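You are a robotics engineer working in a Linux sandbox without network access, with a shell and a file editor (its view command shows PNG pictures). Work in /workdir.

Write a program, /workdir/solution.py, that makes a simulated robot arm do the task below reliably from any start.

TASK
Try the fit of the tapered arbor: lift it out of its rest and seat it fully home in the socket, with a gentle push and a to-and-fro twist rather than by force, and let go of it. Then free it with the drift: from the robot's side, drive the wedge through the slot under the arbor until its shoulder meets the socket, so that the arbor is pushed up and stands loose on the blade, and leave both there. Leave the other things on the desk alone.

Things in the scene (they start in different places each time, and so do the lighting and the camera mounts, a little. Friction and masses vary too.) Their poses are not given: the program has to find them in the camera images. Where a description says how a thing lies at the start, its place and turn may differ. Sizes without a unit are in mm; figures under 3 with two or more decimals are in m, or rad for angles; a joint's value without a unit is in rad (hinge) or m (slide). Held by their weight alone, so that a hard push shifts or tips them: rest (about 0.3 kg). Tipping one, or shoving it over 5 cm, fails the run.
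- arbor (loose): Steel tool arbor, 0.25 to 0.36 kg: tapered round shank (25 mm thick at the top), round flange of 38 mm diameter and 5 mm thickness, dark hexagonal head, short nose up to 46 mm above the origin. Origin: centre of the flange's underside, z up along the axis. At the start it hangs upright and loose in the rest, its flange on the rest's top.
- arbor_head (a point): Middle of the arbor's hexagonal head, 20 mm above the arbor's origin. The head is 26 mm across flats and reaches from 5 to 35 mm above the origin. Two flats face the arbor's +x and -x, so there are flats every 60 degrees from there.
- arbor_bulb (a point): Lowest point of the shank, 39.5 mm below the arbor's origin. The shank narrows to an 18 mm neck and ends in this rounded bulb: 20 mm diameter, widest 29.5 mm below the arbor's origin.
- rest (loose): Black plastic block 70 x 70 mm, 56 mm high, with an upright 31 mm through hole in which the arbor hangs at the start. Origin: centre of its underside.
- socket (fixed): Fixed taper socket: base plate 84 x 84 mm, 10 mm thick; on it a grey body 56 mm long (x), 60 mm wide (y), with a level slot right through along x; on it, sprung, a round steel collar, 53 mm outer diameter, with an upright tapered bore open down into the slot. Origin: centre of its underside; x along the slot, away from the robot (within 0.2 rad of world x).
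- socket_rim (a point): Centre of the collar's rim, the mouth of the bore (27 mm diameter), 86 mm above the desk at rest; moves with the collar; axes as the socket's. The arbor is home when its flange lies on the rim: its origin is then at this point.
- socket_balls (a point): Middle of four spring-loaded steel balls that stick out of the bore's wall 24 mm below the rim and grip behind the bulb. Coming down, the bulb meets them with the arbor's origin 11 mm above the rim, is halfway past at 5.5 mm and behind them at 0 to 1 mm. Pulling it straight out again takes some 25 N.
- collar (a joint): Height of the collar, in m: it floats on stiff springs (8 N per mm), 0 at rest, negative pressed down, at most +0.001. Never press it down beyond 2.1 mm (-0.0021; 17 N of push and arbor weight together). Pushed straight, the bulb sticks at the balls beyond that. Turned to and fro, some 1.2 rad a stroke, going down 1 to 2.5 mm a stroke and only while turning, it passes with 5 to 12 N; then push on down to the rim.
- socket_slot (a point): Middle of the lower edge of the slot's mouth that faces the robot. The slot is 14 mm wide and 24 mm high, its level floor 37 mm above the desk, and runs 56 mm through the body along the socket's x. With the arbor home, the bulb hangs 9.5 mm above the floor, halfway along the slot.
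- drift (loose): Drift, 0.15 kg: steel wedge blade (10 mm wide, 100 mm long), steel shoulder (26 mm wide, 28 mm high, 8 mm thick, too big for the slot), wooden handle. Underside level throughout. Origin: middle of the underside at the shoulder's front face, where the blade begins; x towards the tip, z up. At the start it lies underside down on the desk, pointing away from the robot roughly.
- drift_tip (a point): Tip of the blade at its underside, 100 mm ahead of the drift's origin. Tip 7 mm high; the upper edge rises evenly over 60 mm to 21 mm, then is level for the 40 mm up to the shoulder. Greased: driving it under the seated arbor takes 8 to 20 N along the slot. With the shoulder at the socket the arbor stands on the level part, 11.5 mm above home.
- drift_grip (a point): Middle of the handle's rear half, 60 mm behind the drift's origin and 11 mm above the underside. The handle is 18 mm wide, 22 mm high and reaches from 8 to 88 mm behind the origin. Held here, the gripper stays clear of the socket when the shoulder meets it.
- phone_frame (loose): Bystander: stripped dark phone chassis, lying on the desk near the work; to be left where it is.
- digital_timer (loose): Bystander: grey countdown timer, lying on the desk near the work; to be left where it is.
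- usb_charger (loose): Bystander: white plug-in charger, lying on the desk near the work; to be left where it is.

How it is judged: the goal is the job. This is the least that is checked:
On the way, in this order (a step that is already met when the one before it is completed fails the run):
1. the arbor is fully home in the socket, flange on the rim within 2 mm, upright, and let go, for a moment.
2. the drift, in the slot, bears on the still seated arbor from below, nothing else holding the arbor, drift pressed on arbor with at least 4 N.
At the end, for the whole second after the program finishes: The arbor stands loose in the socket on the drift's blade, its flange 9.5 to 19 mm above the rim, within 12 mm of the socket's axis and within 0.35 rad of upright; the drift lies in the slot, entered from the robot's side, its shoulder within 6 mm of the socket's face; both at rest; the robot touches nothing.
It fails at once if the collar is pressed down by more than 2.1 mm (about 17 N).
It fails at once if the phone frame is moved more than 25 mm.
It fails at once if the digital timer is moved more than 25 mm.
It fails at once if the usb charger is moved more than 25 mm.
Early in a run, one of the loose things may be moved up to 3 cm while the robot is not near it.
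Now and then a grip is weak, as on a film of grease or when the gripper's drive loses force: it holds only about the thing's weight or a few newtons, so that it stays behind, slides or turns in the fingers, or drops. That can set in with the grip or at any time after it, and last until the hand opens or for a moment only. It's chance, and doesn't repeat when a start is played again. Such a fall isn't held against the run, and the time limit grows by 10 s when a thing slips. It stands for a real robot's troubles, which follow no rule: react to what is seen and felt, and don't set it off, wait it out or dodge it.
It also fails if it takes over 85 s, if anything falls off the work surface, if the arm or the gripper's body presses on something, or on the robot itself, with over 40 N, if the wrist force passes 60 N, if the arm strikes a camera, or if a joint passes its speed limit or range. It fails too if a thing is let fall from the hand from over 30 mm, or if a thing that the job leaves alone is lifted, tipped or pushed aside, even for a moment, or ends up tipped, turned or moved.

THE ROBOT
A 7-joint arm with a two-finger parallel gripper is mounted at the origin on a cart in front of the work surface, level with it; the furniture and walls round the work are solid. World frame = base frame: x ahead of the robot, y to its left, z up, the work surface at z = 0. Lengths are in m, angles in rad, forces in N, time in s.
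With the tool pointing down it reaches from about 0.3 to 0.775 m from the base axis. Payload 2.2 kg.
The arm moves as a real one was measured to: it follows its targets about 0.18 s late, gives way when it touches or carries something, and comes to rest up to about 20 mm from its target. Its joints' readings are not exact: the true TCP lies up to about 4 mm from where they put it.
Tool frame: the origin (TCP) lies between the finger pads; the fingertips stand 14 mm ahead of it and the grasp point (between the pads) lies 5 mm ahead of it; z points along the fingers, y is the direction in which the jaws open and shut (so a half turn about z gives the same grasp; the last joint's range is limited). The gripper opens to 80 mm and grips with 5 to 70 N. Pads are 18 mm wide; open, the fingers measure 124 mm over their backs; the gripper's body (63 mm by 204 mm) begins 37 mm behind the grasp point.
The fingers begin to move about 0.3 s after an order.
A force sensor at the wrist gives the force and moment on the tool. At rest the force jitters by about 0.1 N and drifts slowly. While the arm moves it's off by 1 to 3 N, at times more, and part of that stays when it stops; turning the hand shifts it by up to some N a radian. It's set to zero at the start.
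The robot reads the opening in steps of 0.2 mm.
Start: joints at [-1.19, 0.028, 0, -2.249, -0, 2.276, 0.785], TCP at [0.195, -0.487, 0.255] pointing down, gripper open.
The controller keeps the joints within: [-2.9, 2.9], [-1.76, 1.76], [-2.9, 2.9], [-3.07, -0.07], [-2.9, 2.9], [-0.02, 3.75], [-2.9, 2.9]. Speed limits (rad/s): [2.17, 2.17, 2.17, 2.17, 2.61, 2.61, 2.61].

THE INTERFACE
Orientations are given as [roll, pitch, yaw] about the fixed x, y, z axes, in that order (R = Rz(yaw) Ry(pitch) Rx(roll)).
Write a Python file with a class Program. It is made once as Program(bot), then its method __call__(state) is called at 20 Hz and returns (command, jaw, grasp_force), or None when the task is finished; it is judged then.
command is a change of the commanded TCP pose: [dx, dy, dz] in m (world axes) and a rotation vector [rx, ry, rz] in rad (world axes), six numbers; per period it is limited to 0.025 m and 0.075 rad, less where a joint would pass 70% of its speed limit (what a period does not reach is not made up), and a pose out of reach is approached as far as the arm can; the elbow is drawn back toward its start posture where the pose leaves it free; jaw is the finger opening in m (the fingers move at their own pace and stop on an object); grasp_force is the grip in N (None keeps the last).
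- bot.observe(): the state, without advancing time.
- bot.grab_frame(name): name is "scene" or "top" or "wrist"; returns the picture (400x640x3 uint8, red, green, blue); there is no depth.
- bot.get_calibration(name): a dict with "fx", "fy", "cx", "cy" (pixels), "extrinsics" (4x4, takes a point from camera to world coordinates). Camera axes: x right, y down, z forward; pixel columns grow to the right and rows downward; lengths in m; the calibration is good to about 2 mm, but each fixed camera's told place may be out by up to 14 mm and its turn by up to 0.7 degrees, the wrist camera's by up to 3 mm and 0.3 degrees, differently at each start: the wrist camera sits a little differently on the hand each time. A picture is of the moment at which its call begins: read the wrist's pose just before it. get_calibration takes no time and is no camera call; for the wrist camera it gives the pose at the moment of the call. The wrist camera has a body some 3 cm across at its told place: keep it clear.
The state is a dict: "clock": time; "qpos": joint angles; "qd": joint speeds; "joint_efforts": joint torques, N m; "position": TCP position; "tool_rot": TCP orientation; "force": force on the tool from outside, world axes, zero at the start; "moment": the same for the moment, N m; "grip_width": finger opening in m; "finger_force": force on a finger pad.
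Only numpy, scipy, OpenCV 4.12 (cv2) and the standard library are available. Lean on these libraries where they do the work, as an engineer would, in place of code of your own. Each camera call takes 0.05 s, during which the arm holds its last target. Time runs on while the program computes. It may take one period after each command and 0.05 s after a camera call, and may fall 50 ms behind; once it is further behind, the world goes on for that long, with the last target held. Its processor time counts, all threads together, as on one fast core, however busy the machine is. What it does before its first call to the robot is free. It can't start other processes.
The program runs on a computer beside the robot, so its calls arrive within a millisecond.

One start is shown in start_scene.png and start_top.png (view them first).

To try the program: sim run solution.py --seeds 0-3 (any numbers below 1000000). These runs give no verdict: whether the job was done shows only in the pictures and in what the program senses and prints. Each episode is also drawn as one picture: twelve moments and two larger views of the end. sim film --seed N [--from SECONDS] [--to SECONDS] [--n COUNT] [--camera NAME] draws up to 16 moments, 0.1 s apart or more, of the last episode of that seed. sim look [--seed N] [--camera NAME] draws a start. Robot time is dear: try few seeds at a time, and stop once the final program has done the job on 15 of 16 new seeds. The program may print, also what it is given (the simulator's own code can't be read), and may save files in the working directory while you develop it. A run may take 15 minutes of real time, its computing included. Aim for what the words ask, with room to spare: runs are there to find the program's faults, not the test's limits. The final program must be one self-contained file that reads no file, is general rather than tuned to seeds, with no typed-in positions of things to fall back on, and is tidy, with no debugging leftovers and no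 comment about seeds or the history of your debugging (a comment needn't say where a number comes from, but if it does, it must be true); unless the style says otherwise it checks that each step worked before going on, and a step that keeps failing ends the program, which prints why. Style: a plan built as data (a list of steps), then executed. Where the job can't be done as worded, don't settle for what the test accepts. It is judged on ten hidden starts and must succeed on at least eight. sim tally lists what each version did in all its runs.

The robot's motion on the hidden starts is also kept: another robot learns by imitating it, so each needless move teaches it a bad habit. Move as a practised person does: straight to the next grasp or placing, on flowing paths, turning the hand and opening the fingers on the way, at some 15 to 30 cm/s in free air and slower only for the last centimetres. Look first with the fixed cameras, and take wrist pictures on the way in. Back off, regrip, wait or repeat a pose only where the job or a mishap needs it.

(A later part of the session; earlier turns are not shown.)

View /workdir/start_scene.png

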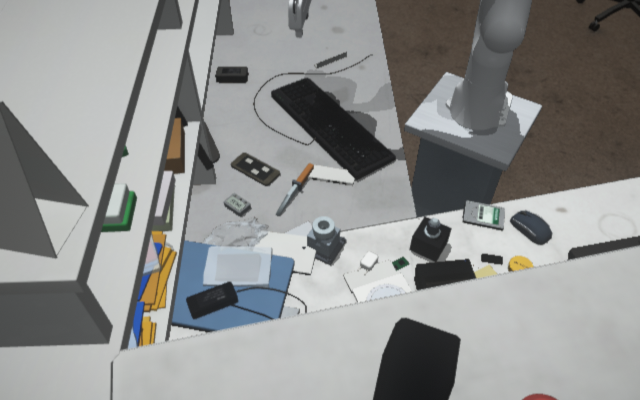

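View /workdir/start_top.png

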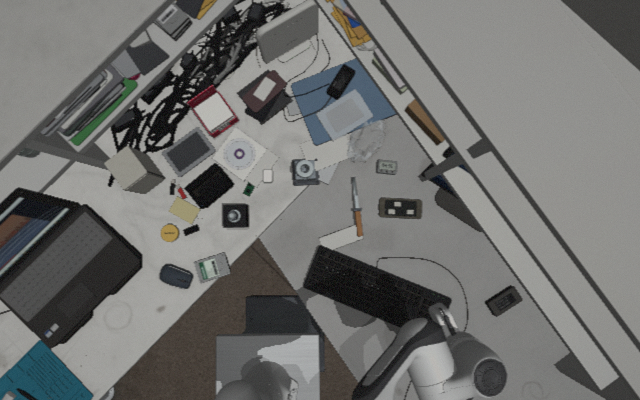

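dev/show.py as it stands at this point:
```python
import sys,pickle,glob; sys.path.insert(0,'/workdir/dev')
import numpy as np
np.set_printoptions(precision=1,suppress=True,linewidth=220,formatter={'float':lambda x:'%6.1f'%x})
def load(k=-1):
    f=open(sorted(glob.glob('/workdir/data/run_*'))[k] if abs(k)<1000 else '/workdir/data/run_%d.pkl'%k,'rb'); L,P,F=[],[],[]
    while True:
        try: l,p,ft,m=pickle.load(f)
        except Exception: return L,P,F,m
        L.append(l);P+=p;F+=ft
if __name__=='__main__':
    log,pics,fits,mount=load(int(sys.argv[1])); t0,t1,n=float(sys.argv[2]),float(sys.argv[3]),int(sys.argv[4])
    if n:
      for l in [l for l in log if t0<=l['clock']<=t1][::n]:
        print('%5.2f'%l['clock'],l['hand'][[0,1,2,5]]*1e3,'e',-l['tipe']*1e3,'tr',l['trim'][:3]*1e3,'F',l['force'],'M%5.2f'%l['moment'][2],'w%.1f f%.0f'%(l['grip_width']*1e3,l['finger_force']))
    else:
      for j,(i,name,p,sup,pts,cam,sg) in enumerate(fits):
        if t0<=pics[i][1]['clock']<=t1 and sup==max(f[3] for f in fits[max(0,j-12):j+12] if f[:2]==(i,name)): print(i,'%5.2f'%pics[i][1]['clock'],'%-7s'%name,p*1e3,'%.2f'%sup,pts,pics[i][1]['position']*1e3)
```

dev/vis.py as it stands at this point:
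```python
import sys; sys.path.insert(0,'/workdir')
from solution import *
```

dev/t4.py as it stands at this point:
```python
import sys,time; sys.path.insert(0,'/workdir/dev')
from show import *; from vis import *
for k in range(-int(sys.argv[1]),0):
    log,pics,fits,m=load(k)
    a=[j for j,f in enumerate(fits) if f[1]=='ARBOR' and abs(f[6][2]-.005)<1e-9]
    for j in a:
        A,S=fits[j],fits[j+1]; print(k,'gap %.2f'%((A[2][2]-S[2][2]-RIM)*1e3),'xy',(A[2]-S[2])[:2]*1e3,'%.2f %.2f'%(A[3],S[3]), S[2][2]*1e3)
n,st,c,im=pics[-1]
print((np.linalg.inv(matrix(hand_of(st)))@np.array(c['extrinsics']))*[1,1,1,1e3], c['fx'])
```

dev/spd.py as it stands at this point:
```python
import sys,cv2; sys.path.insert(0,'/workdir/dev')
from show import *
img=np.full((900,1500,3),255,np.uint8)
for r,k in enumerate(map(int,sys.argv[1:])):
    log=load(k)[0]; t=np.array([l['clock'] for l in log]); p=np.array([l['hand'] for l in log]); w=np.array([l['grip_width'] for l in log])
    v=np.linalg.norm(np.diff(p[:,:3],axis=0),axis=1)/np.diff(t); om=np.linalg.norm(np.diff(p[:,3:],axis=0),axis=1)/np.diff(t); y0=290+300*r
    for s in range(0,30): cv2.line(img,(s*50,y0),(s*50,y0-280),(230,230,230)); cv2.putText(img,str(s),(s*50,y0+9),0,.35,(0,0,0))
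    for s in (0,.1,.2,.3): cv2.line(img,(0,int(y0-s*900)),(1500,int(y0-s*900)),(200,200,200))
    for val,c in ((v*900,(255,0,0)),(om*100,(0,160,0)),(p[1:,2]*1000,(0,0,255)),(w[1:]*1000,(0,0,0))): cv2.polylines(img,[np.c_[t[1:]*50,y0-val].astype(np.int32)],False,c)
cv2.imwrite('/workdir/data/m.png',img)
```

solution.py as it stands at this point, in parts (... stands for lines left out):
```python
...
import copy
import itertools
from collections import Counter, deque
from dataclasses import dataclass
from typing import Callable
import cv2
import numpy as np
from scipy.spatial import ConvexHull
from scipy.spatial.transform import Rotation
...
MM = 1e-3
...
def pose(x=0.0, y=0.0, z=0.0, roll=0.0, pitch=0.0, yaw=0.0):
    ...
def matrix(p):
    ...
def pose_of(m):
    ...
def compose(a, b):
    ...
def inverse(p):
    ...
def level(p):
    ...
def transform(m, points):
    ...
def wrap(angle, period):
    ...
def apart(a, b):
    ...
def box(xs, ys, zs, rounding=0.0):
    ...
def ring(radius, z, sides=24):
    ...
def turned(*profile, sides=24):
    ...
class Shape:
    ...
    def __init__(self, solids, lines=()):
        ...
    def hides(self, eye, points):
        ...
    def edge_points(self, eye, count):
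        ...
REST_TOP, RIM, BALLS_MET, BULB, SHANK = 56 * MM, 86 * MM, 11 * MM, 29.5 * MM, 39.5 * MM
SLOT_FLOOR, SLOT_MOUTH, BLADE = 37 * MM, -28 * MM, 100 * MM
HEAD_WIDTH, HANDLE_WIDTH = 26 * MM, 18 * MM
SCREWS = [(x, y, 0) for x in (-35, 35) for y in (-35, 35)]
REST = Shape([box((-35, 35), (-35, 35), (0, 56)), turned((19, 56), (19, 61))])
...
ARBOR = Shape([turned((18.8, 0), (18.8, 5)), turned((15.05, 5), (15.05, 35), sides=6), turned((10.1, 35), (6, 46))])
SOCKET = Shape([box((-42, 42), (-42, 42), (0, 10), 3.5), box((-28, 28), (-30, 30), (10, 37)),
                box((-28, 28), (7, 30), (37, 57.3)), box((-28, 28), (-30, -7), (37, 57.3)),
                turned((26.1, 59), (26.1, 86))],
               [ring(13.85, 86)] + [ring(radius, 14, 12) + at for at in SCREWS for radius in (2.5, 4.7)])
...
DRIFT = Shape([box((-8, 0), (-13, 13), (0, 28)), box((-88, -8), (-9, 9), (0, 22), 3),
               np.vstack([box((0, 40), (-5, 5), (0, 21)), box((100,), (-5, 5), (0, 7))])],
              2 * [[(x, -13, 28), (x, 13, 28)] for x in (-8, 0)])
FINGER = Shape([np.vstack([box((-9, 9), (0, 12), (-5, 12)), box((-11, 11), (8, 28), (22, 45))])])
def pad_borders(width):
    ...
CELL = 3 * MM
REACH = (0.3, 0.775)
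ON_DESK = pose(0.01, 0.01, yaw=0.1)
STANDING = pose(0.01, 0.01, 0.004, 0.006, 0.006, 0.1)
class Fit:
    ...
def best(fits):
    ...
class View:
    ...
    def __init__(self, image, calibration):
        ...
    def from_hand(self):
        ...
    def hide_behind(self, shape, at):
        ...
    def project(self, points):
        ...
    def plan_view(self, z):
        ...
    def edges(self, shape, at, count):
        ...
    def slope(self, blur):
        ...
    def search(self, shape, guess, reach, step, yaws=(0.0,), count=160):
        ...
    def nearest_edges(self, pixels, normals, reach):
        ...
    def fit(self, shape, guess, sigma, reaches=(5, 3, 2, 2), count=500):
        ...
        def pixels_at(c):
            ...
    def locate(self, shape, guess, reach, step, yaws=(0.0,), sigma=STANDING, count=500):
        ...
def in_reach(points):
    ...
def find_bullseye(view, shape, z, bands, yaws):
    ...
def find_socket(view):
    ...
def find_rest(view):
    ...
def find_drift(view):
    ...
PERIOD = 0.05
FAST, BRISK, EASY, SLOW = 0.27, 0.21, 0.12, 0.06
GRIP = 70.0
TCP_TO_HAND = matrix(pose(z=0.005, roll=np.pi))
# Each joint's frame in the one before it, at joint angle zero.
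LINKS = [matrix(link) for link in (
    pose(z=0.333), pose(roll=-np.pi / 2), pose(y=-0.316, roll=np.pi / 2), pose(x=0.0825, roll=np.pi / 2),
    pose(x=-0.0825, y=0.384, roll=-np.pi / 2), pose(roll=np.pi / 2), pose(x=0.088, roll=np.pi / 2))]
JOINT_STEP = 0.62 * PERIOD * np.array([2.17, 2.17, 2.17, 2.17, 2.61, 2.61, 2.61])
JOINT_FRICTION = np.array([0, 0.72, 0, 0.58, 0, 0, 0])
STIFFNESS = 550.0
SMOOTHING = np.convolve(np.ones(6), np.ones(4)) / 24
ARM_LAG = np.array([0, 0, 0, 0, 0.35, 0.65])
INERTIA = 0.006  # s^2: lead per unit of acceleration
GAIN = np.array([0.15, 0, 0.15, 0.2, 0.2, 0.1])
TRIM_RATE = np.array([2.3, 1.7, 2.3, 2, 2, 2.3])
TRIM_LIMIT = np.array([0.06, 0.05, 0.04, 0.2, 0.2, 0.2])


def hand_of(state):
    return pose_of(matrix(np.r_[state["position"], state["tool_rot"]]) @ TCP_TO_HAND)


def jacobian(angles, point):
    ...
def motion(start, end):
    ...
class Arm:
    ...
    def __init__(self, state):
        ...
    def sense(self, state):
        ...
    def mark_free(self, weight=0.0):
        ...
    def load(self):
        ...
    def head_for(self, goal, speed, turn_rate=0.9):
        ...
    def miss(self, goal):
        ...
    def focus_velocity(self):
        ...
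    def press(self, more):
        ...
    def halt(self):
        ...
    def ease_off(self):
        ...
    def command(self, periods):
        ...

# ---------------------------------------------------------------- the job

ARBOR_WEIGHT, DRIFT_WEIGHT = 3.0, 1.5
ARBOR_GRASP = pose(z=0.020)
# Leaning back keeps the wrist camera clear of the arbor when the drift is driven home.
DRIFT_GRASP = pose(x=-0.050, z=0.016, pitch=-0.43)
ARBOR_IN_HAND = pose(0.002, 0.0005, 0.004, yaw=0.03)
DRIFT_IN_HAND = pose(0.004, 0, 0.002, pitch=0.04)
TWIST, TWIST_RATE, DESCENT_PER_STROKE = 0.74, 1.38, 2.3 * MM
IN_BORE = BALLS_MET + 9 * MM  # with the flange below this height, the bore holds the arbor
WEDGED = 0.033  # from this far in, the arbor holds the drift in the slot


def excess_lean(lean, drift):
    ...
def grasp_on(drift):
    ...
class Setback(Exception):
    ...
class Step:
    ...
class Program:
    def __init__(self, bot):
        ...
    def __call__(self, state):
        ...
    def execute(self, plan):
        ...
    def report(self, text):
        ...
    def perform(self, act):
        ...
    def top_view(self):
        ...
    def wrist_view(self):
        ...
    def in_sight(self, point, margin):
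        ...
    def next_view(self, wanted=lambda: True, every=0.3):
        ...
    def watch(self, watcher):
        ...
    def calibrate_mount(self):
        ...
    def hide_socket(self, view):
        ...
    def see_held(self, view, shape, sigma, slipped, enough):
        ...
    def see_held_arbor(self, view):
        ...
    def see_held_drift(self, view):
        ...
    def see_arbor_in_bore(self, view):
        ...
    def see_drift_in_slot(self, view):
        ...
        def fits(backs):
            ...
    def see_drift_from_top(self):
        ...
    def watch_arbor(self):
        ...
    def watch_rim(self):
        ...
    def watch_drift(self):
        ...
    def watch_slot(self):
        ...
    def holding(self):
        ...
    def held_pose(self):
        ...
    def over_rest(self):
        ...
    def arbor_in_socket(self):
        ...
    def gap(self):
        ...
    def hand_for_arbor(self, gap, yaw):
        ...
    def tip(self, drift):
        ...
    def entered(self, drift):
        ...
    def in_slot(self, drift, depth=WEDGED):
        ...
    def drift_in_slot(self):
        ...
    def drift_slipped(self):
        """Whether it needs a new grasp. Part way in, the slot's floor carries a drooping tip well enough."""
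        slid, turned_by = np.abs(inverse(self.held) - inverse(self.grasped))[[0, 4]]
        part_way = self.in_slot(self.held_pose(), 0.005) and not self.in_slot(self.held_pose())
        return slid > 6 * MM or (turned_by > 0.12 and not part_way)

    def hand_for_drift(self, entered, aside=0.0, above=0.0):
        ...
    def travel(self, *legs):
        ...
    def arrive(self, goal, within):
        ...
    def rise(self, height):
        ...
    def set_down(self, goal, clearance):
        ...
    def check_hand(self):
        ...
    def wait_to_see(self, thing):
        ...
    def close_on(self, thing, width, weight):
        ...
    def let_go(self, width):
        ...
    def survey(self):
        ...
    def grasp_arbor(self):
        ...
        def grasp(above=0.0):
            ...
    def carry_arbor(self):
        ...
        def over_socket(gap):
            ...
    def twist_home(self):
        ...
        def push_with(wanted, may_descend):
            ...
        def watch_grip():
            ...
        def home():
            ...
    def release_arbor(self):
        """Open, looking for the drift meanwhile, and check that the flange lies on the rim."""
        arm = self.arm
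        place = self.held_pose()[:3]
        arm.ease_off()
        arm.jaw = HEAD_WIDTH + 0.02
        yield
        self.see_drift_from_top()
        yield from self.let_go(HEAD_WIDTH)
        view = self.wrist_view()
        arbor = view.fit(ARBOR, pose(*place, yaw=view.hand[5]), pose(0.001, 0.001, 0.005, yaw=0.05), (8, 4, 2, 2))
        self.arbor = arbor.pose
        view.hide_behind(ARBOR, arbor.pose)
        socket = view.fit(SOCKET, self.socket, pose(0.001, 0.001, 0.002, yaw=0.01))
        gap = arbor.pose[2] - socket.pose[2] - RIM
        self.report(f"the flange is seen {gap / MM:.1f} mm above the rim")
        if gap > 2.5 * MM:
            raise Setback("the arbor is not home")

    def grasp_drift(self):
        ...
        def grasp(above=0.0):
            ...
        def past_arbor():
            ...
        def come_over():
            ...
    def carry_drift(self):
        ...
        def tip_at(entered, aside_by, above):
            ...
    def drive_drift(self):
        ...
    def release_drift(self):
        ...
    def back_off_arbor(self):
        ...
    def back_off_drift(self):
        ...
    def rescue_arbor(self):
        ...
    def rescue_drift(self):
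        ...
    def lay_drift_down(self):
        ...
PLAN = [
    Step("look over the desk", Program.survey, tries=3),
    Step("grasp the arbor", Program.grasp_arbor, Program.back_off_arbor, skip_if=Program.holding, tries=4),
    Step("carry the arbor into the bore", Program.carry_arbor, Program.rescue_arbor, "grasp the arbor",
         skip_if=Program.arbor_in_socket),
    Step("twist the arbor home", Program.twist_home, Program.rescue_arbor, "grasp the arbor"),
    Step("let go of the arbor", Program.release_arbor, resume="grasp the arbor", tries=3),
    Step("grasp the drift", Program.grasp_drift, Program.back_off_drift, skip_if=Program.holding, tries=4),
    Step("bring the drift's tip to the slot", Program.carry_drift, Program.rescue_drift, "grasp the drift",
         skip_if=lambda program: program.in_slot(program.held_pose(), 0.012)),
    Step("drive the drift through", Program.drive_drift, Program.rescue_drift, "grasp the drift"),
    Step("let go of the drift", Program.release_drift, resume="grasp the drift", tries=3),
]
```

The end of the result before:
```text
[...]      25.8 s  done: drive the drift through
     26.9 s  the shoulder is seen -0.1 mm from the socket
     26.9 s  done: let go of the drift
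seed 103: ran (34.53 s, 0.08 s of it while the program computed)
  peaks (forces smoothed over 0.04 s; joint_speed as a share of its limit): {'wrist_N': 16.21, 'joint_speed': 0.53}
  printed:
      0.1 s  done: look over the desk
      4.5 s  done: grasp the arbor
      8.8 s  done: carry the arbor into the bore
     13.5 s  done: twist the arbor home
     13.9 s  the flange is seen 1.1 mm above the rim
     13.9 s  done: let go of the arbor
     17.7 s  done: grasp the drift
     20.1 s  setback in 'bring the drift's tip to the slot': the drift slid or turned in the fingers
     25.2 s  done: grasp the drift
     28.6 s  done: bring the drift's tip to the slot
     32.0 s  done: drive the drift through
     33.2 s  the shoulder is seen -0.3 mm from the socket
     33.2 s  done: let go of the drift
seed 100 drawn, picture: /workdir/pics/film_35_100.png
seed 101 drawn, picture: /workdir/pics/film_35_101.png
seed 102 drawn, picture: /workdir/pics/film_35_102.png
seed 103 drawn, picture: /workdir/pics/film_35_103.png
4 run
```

```bash
cd /workdir && cat > dev/t4.py <<'E'
import sys,time; sys.path.insert(0,'/workdir/dev')
from show import *; from vis import *
def ld(f):
    fh=open(f,'rb'); L,P,F=[],[],[]
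    while True:
        try: l,p,ft,m=pickle.load(fh)
        except Exception: return L,P,F,m
        L.append(l);P+=p;F+=ft
for fn in sorted(glob.glob('/workdir/old/run_*')):
    log,pics,fits,m=ld(fn)
    a=[j for j,f in enumerate(fits) if f[1]=='ARBOR' and abs(f[6][2]-.005)<1e-9]
    for j in a:
        A,S=fits[j],fits[j+1]; s0=[f for f in fits[:j] if f[1]=='SOCKET' and f[3]>.3][-1][2]; s0=level(compose(s0,pose(z=RIM)))-pose(z=RIM)
        h=[f for f in fits[:j] if f[1]=='ARBOR' and f[2][0]<.1][-1][2]; i=A[0]; hand=hand_of(pics[i][1])
        v=View(pics[i][3],pics[i][2]); v.camera=v.camera@m
        for side, yaw in ((1, 0), (-1, np.pi)): v.hide_behind(FINGER, compose(hand, pose(y=side * pics[i][1]["grip_width"] / 2, yaw=yaw)))
        g=level(compose(hand,h))
        b=best(v.fit(ARBOR,g+pose(z=z,yaw=y),pose(.001,.001,.003,yaw=.05),(6,3,2,2),300) for z in (0,.004,.008) for y in (-.12,0,.12))
        print('gap %5.2f'%((A[2][2]-S[2][2]-RIM)*1e3),'| no refit %5.2f'%((A[2][2]-s0[2]-RIM)*1e3),'| held %5.2f'%((g[2]-s0[2]-RIM)*1e3),'| multi %5.2f (%.2f) dyaw %.2f'%((b.pose[2]-s0[2]-RIM)*1e3,b.support,b.pose[5]-hand[5]),'%.2f %.2f'%(A[3],S[3]))
E
python3 dev/t4.py
```

```bash
cd /workdir && cat > dev/ends.py <<'E'
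import sys,glob,cv2,numpy as np
ims=[]
for s in sys.argv[1:]:
    f=sorted(glob.glob('/workdir/pics/film_*_%s.png'%s),key=lambda n:int(n.split('_')[1]))[-1]; im=cv2.imread(f)
    w=im[675:1075,130:530]; t=cv2.resize(im[780:1020,750:1050],(500,400),interpolation=cv2.INTER_CUBIC)
    o=np.hstack([w,t]); cv2.putText(o,s,(5,25),0,.9,(0,0,255),2); ims.append(o)
if len(ims)%2: ims.append(ims[0]*0)
cv2.imwrite('/workdir/data/m.png',np.vstack([np.hstack(ims[i:i+2]) for i in range(0,len(ims),2)]))
E
python3 dev/ends.py 100 101 102 103; sim film --seed 103 --from 17.6 --to 21 --n 12 --camera wrist
```

View /workdir/data/m.png

View /workdir/pics/part_5_103.png

```text
gap -1.39 | no refit  0.06 | held  1.28 | multi  0.65 (0.13) dyaw 0.15 0.28 0.42
gap -0.20 | no refit -0.30 | held -0.43 | multi -0.08 (0.63) dyaw 0.04 0.61 0.36
gap -0.10 | no refit  1.19 | held  4.50 | multi 13.20 (0.25) dyaw 0.05 0.33 0.27
gap -0.27 | no refit -0.88 | held -0.87 | multi -0.83 (0.57) dyaw 0.03 0.57 0.38
gap  0.16 | no refit -0.20 | held -0.06 | multi -0.39 (0.58) dyaw 0.03 0.58 0.31
gap  0.85 | no refit  0.78 | held  1.08 | multi  0.78 (0.56) dyaw -0.04 0.55 0.31
gap  0.52 | no refit -0.16 | held  0.16 | multi -0.18 (0.57) dyaw -0.04 0.55 0.51
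gap -0.69 | no refit  0.44 | held  0.62 | multi  0.45 (0.54) dyaw -0.02 0.52 0.33
gap  0.74 | no refit -0.77 | held -0.19 | multi -0.84 (0.42) dyaw 0.02 0.44 0.31
gap  0.61 | no refit -0.53 | held -0.01 | multi -0.55 (0.59) dyaw -0.03 0.58 0.40
gap  0.73 | no refit -0.16 | held -0.15 | multi -0.20 (0.45) dyaw 0.00 0.46 0.37
gap  0.61 | no refit  1.17 | held  1.48 | multi  1.27 (0.64) dyaw -0.00 0.63 0.34
gap  0.71 | no refit -0.32 | held -0.06 | multi -0.40 (0.48) dyaw -0.02 0.47 0.30
gap  0.87 | no refit  0.52 | held  0.54 | multi  0.54 (0.45) dyaw -0.02 0.44 0.34
gap  0.30 | no refit -0.22 | held  0.11 | multi -0.19 (0.55) dyaw -0.02 0.54 0.32
gap  0.56 | no refit -0.76 | held  0.56 | multi -0.65 (0.58) dyaw -0.02 0.58 0.33
gap  0.98 | no refit  1.23 | held  1.49 | multi  1.27 (0.52) dyaw -0.02 0.51 0.23
gap  0.58 | no refit -0.29 | held  0.07 | multi -0.30 (0.43) dyaw 0.04 0.42 0.35
gap  0.27 | no refit -0.17 | held  0.12 | multi -0.21 (0.29) dyaw -0.14 0.60 0.43
gap  0.42 | no refit -0.18 | held  0.67 | multi -0.09 (0.53) dyaw -0.02 0.53 0.36
gap  1.56 | no refit  1.15 | held  1.29 | multi  1.14 (0.59) dyaw -0.02 0.59 0.35
gap  0.95 | no refit  0.50 | held  0.62 | multi  0.40 (0.60) dyaw 0.03 0.60 0.45
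gap  2.34 | no refit  0.93 | held  1.34 | multi  0.95 (0.54) dyaw -0.03 0.55 0.40
```

```text
picture: /workdir/pics/part_5_103.png
```

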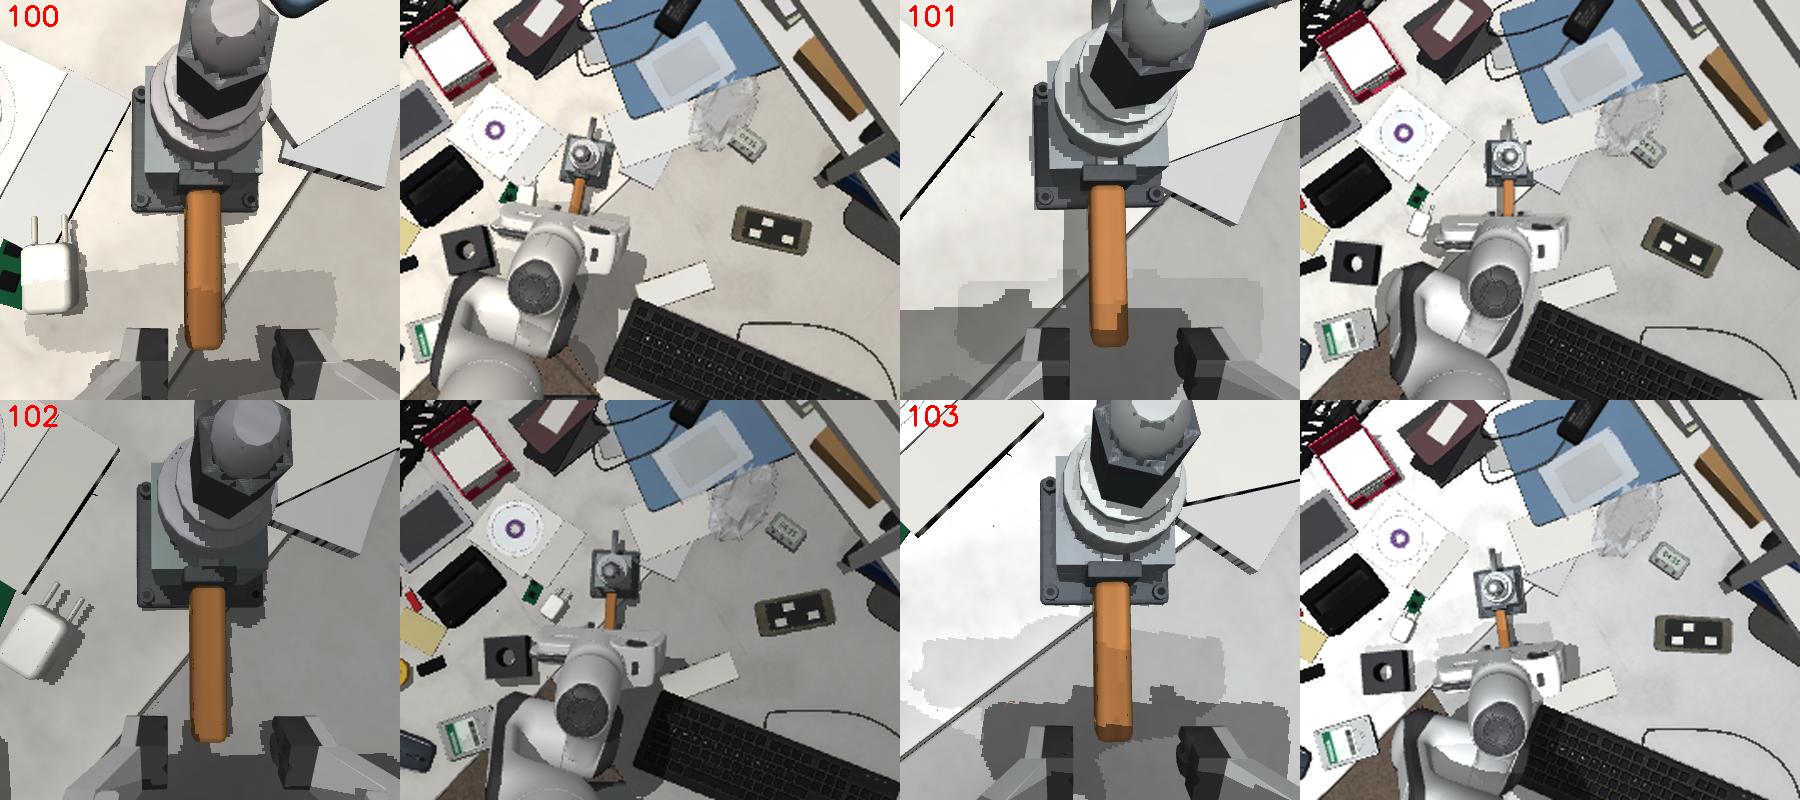

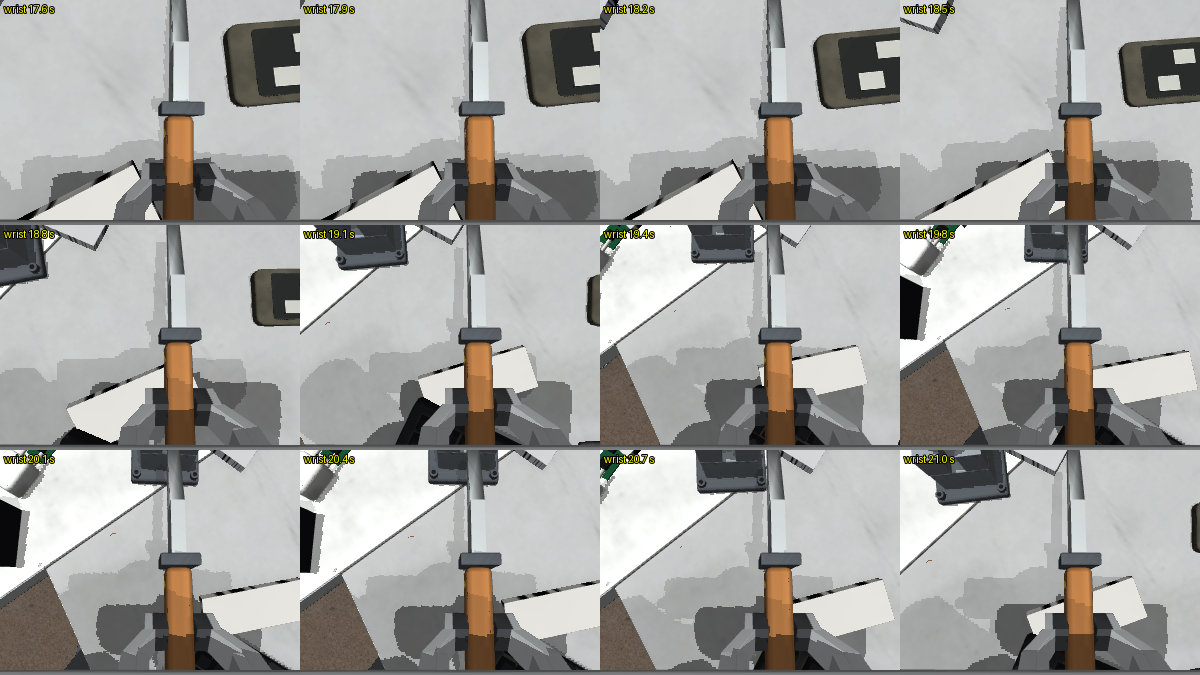

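```bash
cd /workdir && python3 - <<'E'
s=open('solution.py').read()
def rep(a,b,n=1):
    global s
    assert s.count(a)==n,(s.count(a),a)
    s=s.replace(a,b)
rep('''        arbor = view.fit(ARBOR, pose(*place, yaw=view.hand[5]), pose(0.001, 0.001, 0.005, yaw=0.05), (8, 4, 2, 2))
        self.arbor = arbor.pose
        view.hide_behind(ARBOR, arbor.pose)
        socket = view.fit(SOCKET, self.socket, pose(0.001, 0.001, 0.002, yaw=0.01))
        gap = arbor.pose[2] - socket.pose[2] - RIM
''','''        sigma = pose(0.001, 0.001, 0.005, yaw=0.05)
        self.arbor = view.fit(ARBOR, pose(*place, yaw=view.hand[5]), sigma, (8, 4, 2, 2)).pose
        gap = self.arbor[2] - self.socket[2] - RIM
''')
rep('''        """Whether it needs a new grasp. Part way in, the slot's floor carries a drooping tip well enough."""
        slid, turned_by = np.abs(inverse(self.held) - inverse(self.grasped))[[0, 4]]
        part_way = self.in_slot(self.held_pose(), 0.005) and not self.in_slot(self.held_pose())
        return slid > 6 * MM or (turned_by > 0.12 and not part_way)
''','''        """Whether it needs a new grasp, which costs least near where it lay."""
        drift = self.held_pose()
        slid, turned_by = np.abs(inverse(self.held) - inverse(self.grasped))[[0, 4]]
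        if self.in_slot(drift, 0.005) and not self.in_slot(drift):
            turned_by = 0.0  # part way in, the slot's floor carries the tip
        return slid > 6 * MM or turned_by > (0.1 if apart(drift, self.drift_place) < 0.04 else 0.16)
''')
rep('''ARBOR_IN_HAND = pose(''','''# How free each part of a held thing's pose is when it is fitted to a picture.
ARBOR_IN_HAND = pose(''')
rep('''JOINT_FRICTION = np.array([0, 0.72, 0, 0.58, 0, 0, 0])
STIFFNESS = 550.0
SMOOTHING = np.convolve(np.ones(6), np.ones(4)) / 24
ARM_LAG = np.array([0, 0, 0, 0, 0.35, 0.65])
''','''JOINT_FRICTION = np.array([0, 0.72, 0, 0.58, 0, 0, 0])  # N m
STIFFNESS = 550.0  # N/m at the hand
SMOOTHING = np.convolve(np.ones(6), np.ones(4)) / 24  # weights of the last aims in the path's next point
ARM_LAG = np.array([0, 0, 0, 0, 0.35, 0.65])  # weights of the path's last points in where the hand should be now
''')
rep("TRIM_RATE = np.array([2.3, 1.7, 2.3, 2, 2, 2.3])\n","TRIM_RATE = np.array([2.3, 1.7, 2.3, 2, 2, 2.3])  # 1/s: how fast a lasting error is taken out\n")
open('solution.py','w').write(s)
E
awk 'length>120{print FILENAME":"FNR": "length}' solution.py; tail -65 solution.py; sim run solution.py --seeds 200-203; python3 dev/ends.py 200 201 202 203
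```

View /workdir/data/m.png

```text

    def rescue_arbor(self):
        """Leave the arbor in the rest or the bore for a new grasp; if it is held elsewhere, lift it clear."""
        at_socket = apart(self.held_pose(), self.socket) < 0.012
        if at_socket and (self.gap() < IN_BORE or not self.holding()):
            height = self.socket[2] + RIM + np.clip(self.gap(), 0, BALLS_MET)
            self.arbor = pose(*self.socket[:2], height, yaw=self.arm.aim[5])
            self.arm.ease_off()
        elif self.holding() and apart(self.arm.hand, self.rest) < 0.03:
            yield from self.set_down(level(compose(self.arbor, inverse(self.held))), SHANK + 0.015)
        elif self.holding():
            yield from self.rise(0.03)
            return
        yield from self.let_go(HEAD_WIDTH)

    def rescue_drift(self):
        """Leave the drift in the slot or on the desk for a new grasp, unless it is still held well."""
        if self.held is None:
            return
        drift, desk = self.held_pose(), self.drift_place[2]
        if self.in_slot(drift):
            self.drift = drift
            self.arm.ease_off()
            yield from self.let_go(HANDLE_WIDTH)
        elif not self.holding():
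            self.drift, self.drift_lies_flat = pose(*drift[:2], desk, yaw=drift[5]), False
            self.held = None
            self.arm.jaw = 0.04
            yield from self.rise(max(0.11 - self.arm.aim[2], 0))
        elif self.drift_slipped():
            yield from self.lay_drift_down()
            yield from self.let_go(HANDLE_WIDTH)

    def lay_drift_down(self):
        """Put the drift back where it lay; but if its tip has dropped to the desk, do not drag it there."""
        entered, aside, _ = self.tip(self.held_pose())
        if entered > -0.015 and abs(aside) < 0.045:
            clear = self.arm.aim + pose(*matrix(self.socket)[:3, 0] * (-0.022 - entered))
            yield from self.travel((lambda: clear, SLOW))
            yield from self.arrive(lambda: clear, (5, 10, 10))
            self.see_held_drift(self.wrist_view())
        tip, desk = compose(self.held_pose(), pose(x=BLADE)), self.drift_place[2]
        if tip[2] < desk + 0.01:
            self.drift, clearance = compose(pose(*tip[:2], desk, yaw=tip[5]), pose(x=-BLADE)), 0.0
            self.drift_lies_flat &= apart(self.drift, self.drift_place) < 0.02
        else:
            self.drift, clearance = self.drift_place, 0.04 + self.arm.hand[2] - tip[2] - DRIFT_GRASP[2]
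        # With the hand turned as for a grasp, the desk tips the drift level again.
        hand = np.r_[inverse(self.held)[:3], grasp_on(self.drift)[3:]]
        yield from self.set_down(compose(self.drift, hand), clearance)


PLAN = [
    Step("look over the desk", Program.survey, tries=3),
    Step("grasp the arbor", Program.grasp_arbor, Program.back_off_arbor, skip_if=Program.holding, tries=4),
    Step("carry the arbor into the bore", Program.carry_arbor, Program.rescue_arbor, "grasp the arbor",
         skip_if=Program.arbor_in_socket),
    Step("twist the arbor home", Program.twist_home, Program.rescue_arbor, "grasp the arbor"),
    Step("let go of the arbor", Program.release_arbor, resume="grasp the arbor", tries=3),
    Step("grasp the drift", Program.grasp_drift, Program.back_off_drift, skip_if=Program.holding, tries=4),
    Step("bring the drift's tip to the slot", Program.carry_drift, Program.rescue_drift, "grasp the drift",
         skip_if=lambda program: program.in_slot(program.held_pose(), 0.012)),
    Step("drive the drift through", Program.drive_drift, Program.rescue_drift, "grasp the drift"),
    Step("let go of the drift", Program.release_drift, resume="grasp the drift", tries=3),
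]
seed 200: ran (26.94 s, 0.09 s of it while the program computed)
  peaks (forces smoothed over 0.04 s; joint_speed as a share of its limit): {'wrist_N': 16.9, 'joint_speed': 0.49}
  printed:
      0.1 s  done: look over the desk
      5.0 s  done: grasp the arbor
      8.8 s  done: carry the arbor into the bore
     13.6 s  done: twist the arbor home
     14.0 s  the flange is seen 0.4 mm above the rim
     14.0 s  done: let go of the arbor
     18.0 s  done: grasp the drift
     20.9 s  done: bring the drift's tip to the slot
     24.4 s  done: drive the drift through
     25.6 s  the shoulder is seen -0.4 mm from the socket
     25.6 s  done: let go of the drift
seed 201: ran (26.08 s, 0.08 s of it while the program computed)
  peaks (forces smoothed over 0.04 s; joint_speed as a share of its limit): {'wrist_N': 16.42, 'joint_speed': 0.49}
  printed:
      0.1 s  done: look over the desk
      4.7 s  done: grasp the arbor
      8.5 s  done: carry the arbor into the bore
     13.6 s  done: twist the arbor home
     14.0 s  the flange is seen -0.5 mm above the rim
     14.0 s  done: let go of the arbor
     17.7 s  done: grasp the drift
     20.2 s  done: bring the drift's tip to the slot
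     23.6 s  done: drive the drift through
     24.7 s  the shoulder is seen 0.0 mm from the socket
     24.7 s  done: let go of the drift
seed 202: ran (26.85 s, 0.1 s of it while the program computed)
  peaks (forces smoothed over 0.04 s; joint_speed as a share of its limit): {'wrist_N': 17.99, 'joint_speed': 0.56}
  printed:
      0.1 s  done: look over the desk
      4.7 s  done: grasp the arbor
      8.6 s  done: carry the arbor into the bore
     14.2 s  done: twist the arbor home
     14.6 s  the flange is seen 0.6 mm above the rim
     14.6 s  done: let go of the arbor
     18.2 s  done: grasp the drift
     21.1 s  done: bring the drift's tip to the slot
     24.4 s  done: drive the drift through
     25.5 s  the shoulder is seen -0.2 mm from the socket
     25.5 s  done: let go of the drift
seed 203: ran (26.56 s, 0.16 s of it while the program computed)
  peaks (forces smoothed over 0.04 s; joint_speed as a share of its limit): {'wrist_N': 17.77, 'joint_speed': 0.49}
  printed:
      0.1 s  done: look over the desk
      4.7 s  done: grasp the arbor
      8.8 s  done: carry the arbor into the bore
     13.3 s  done: twist the arbor home
     13.7 s  the flange is seen 1.1 mm above the rim
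     13.7 s  done: let go of the arbor
     17.4 s  done: grasp the drift
     20.6 s  done: bring the drift's tip to the slot
     24.0 s  done: drive the drift through
     25.1 s  the shoulder is seen -0.0 mm from the socket
     25.1 s  done: let go of the drift
seed 200 drawn, picture: /workdir/pics/film_39_200.png
seed 201 drawn, picture: /workdir/pics/film_39_201.png
seed 202 drawn, picture: /workdir/pics/film_39_202.png
seed 203 drawn, picture: /workdir/pics/film_39_203.png
4 run
```

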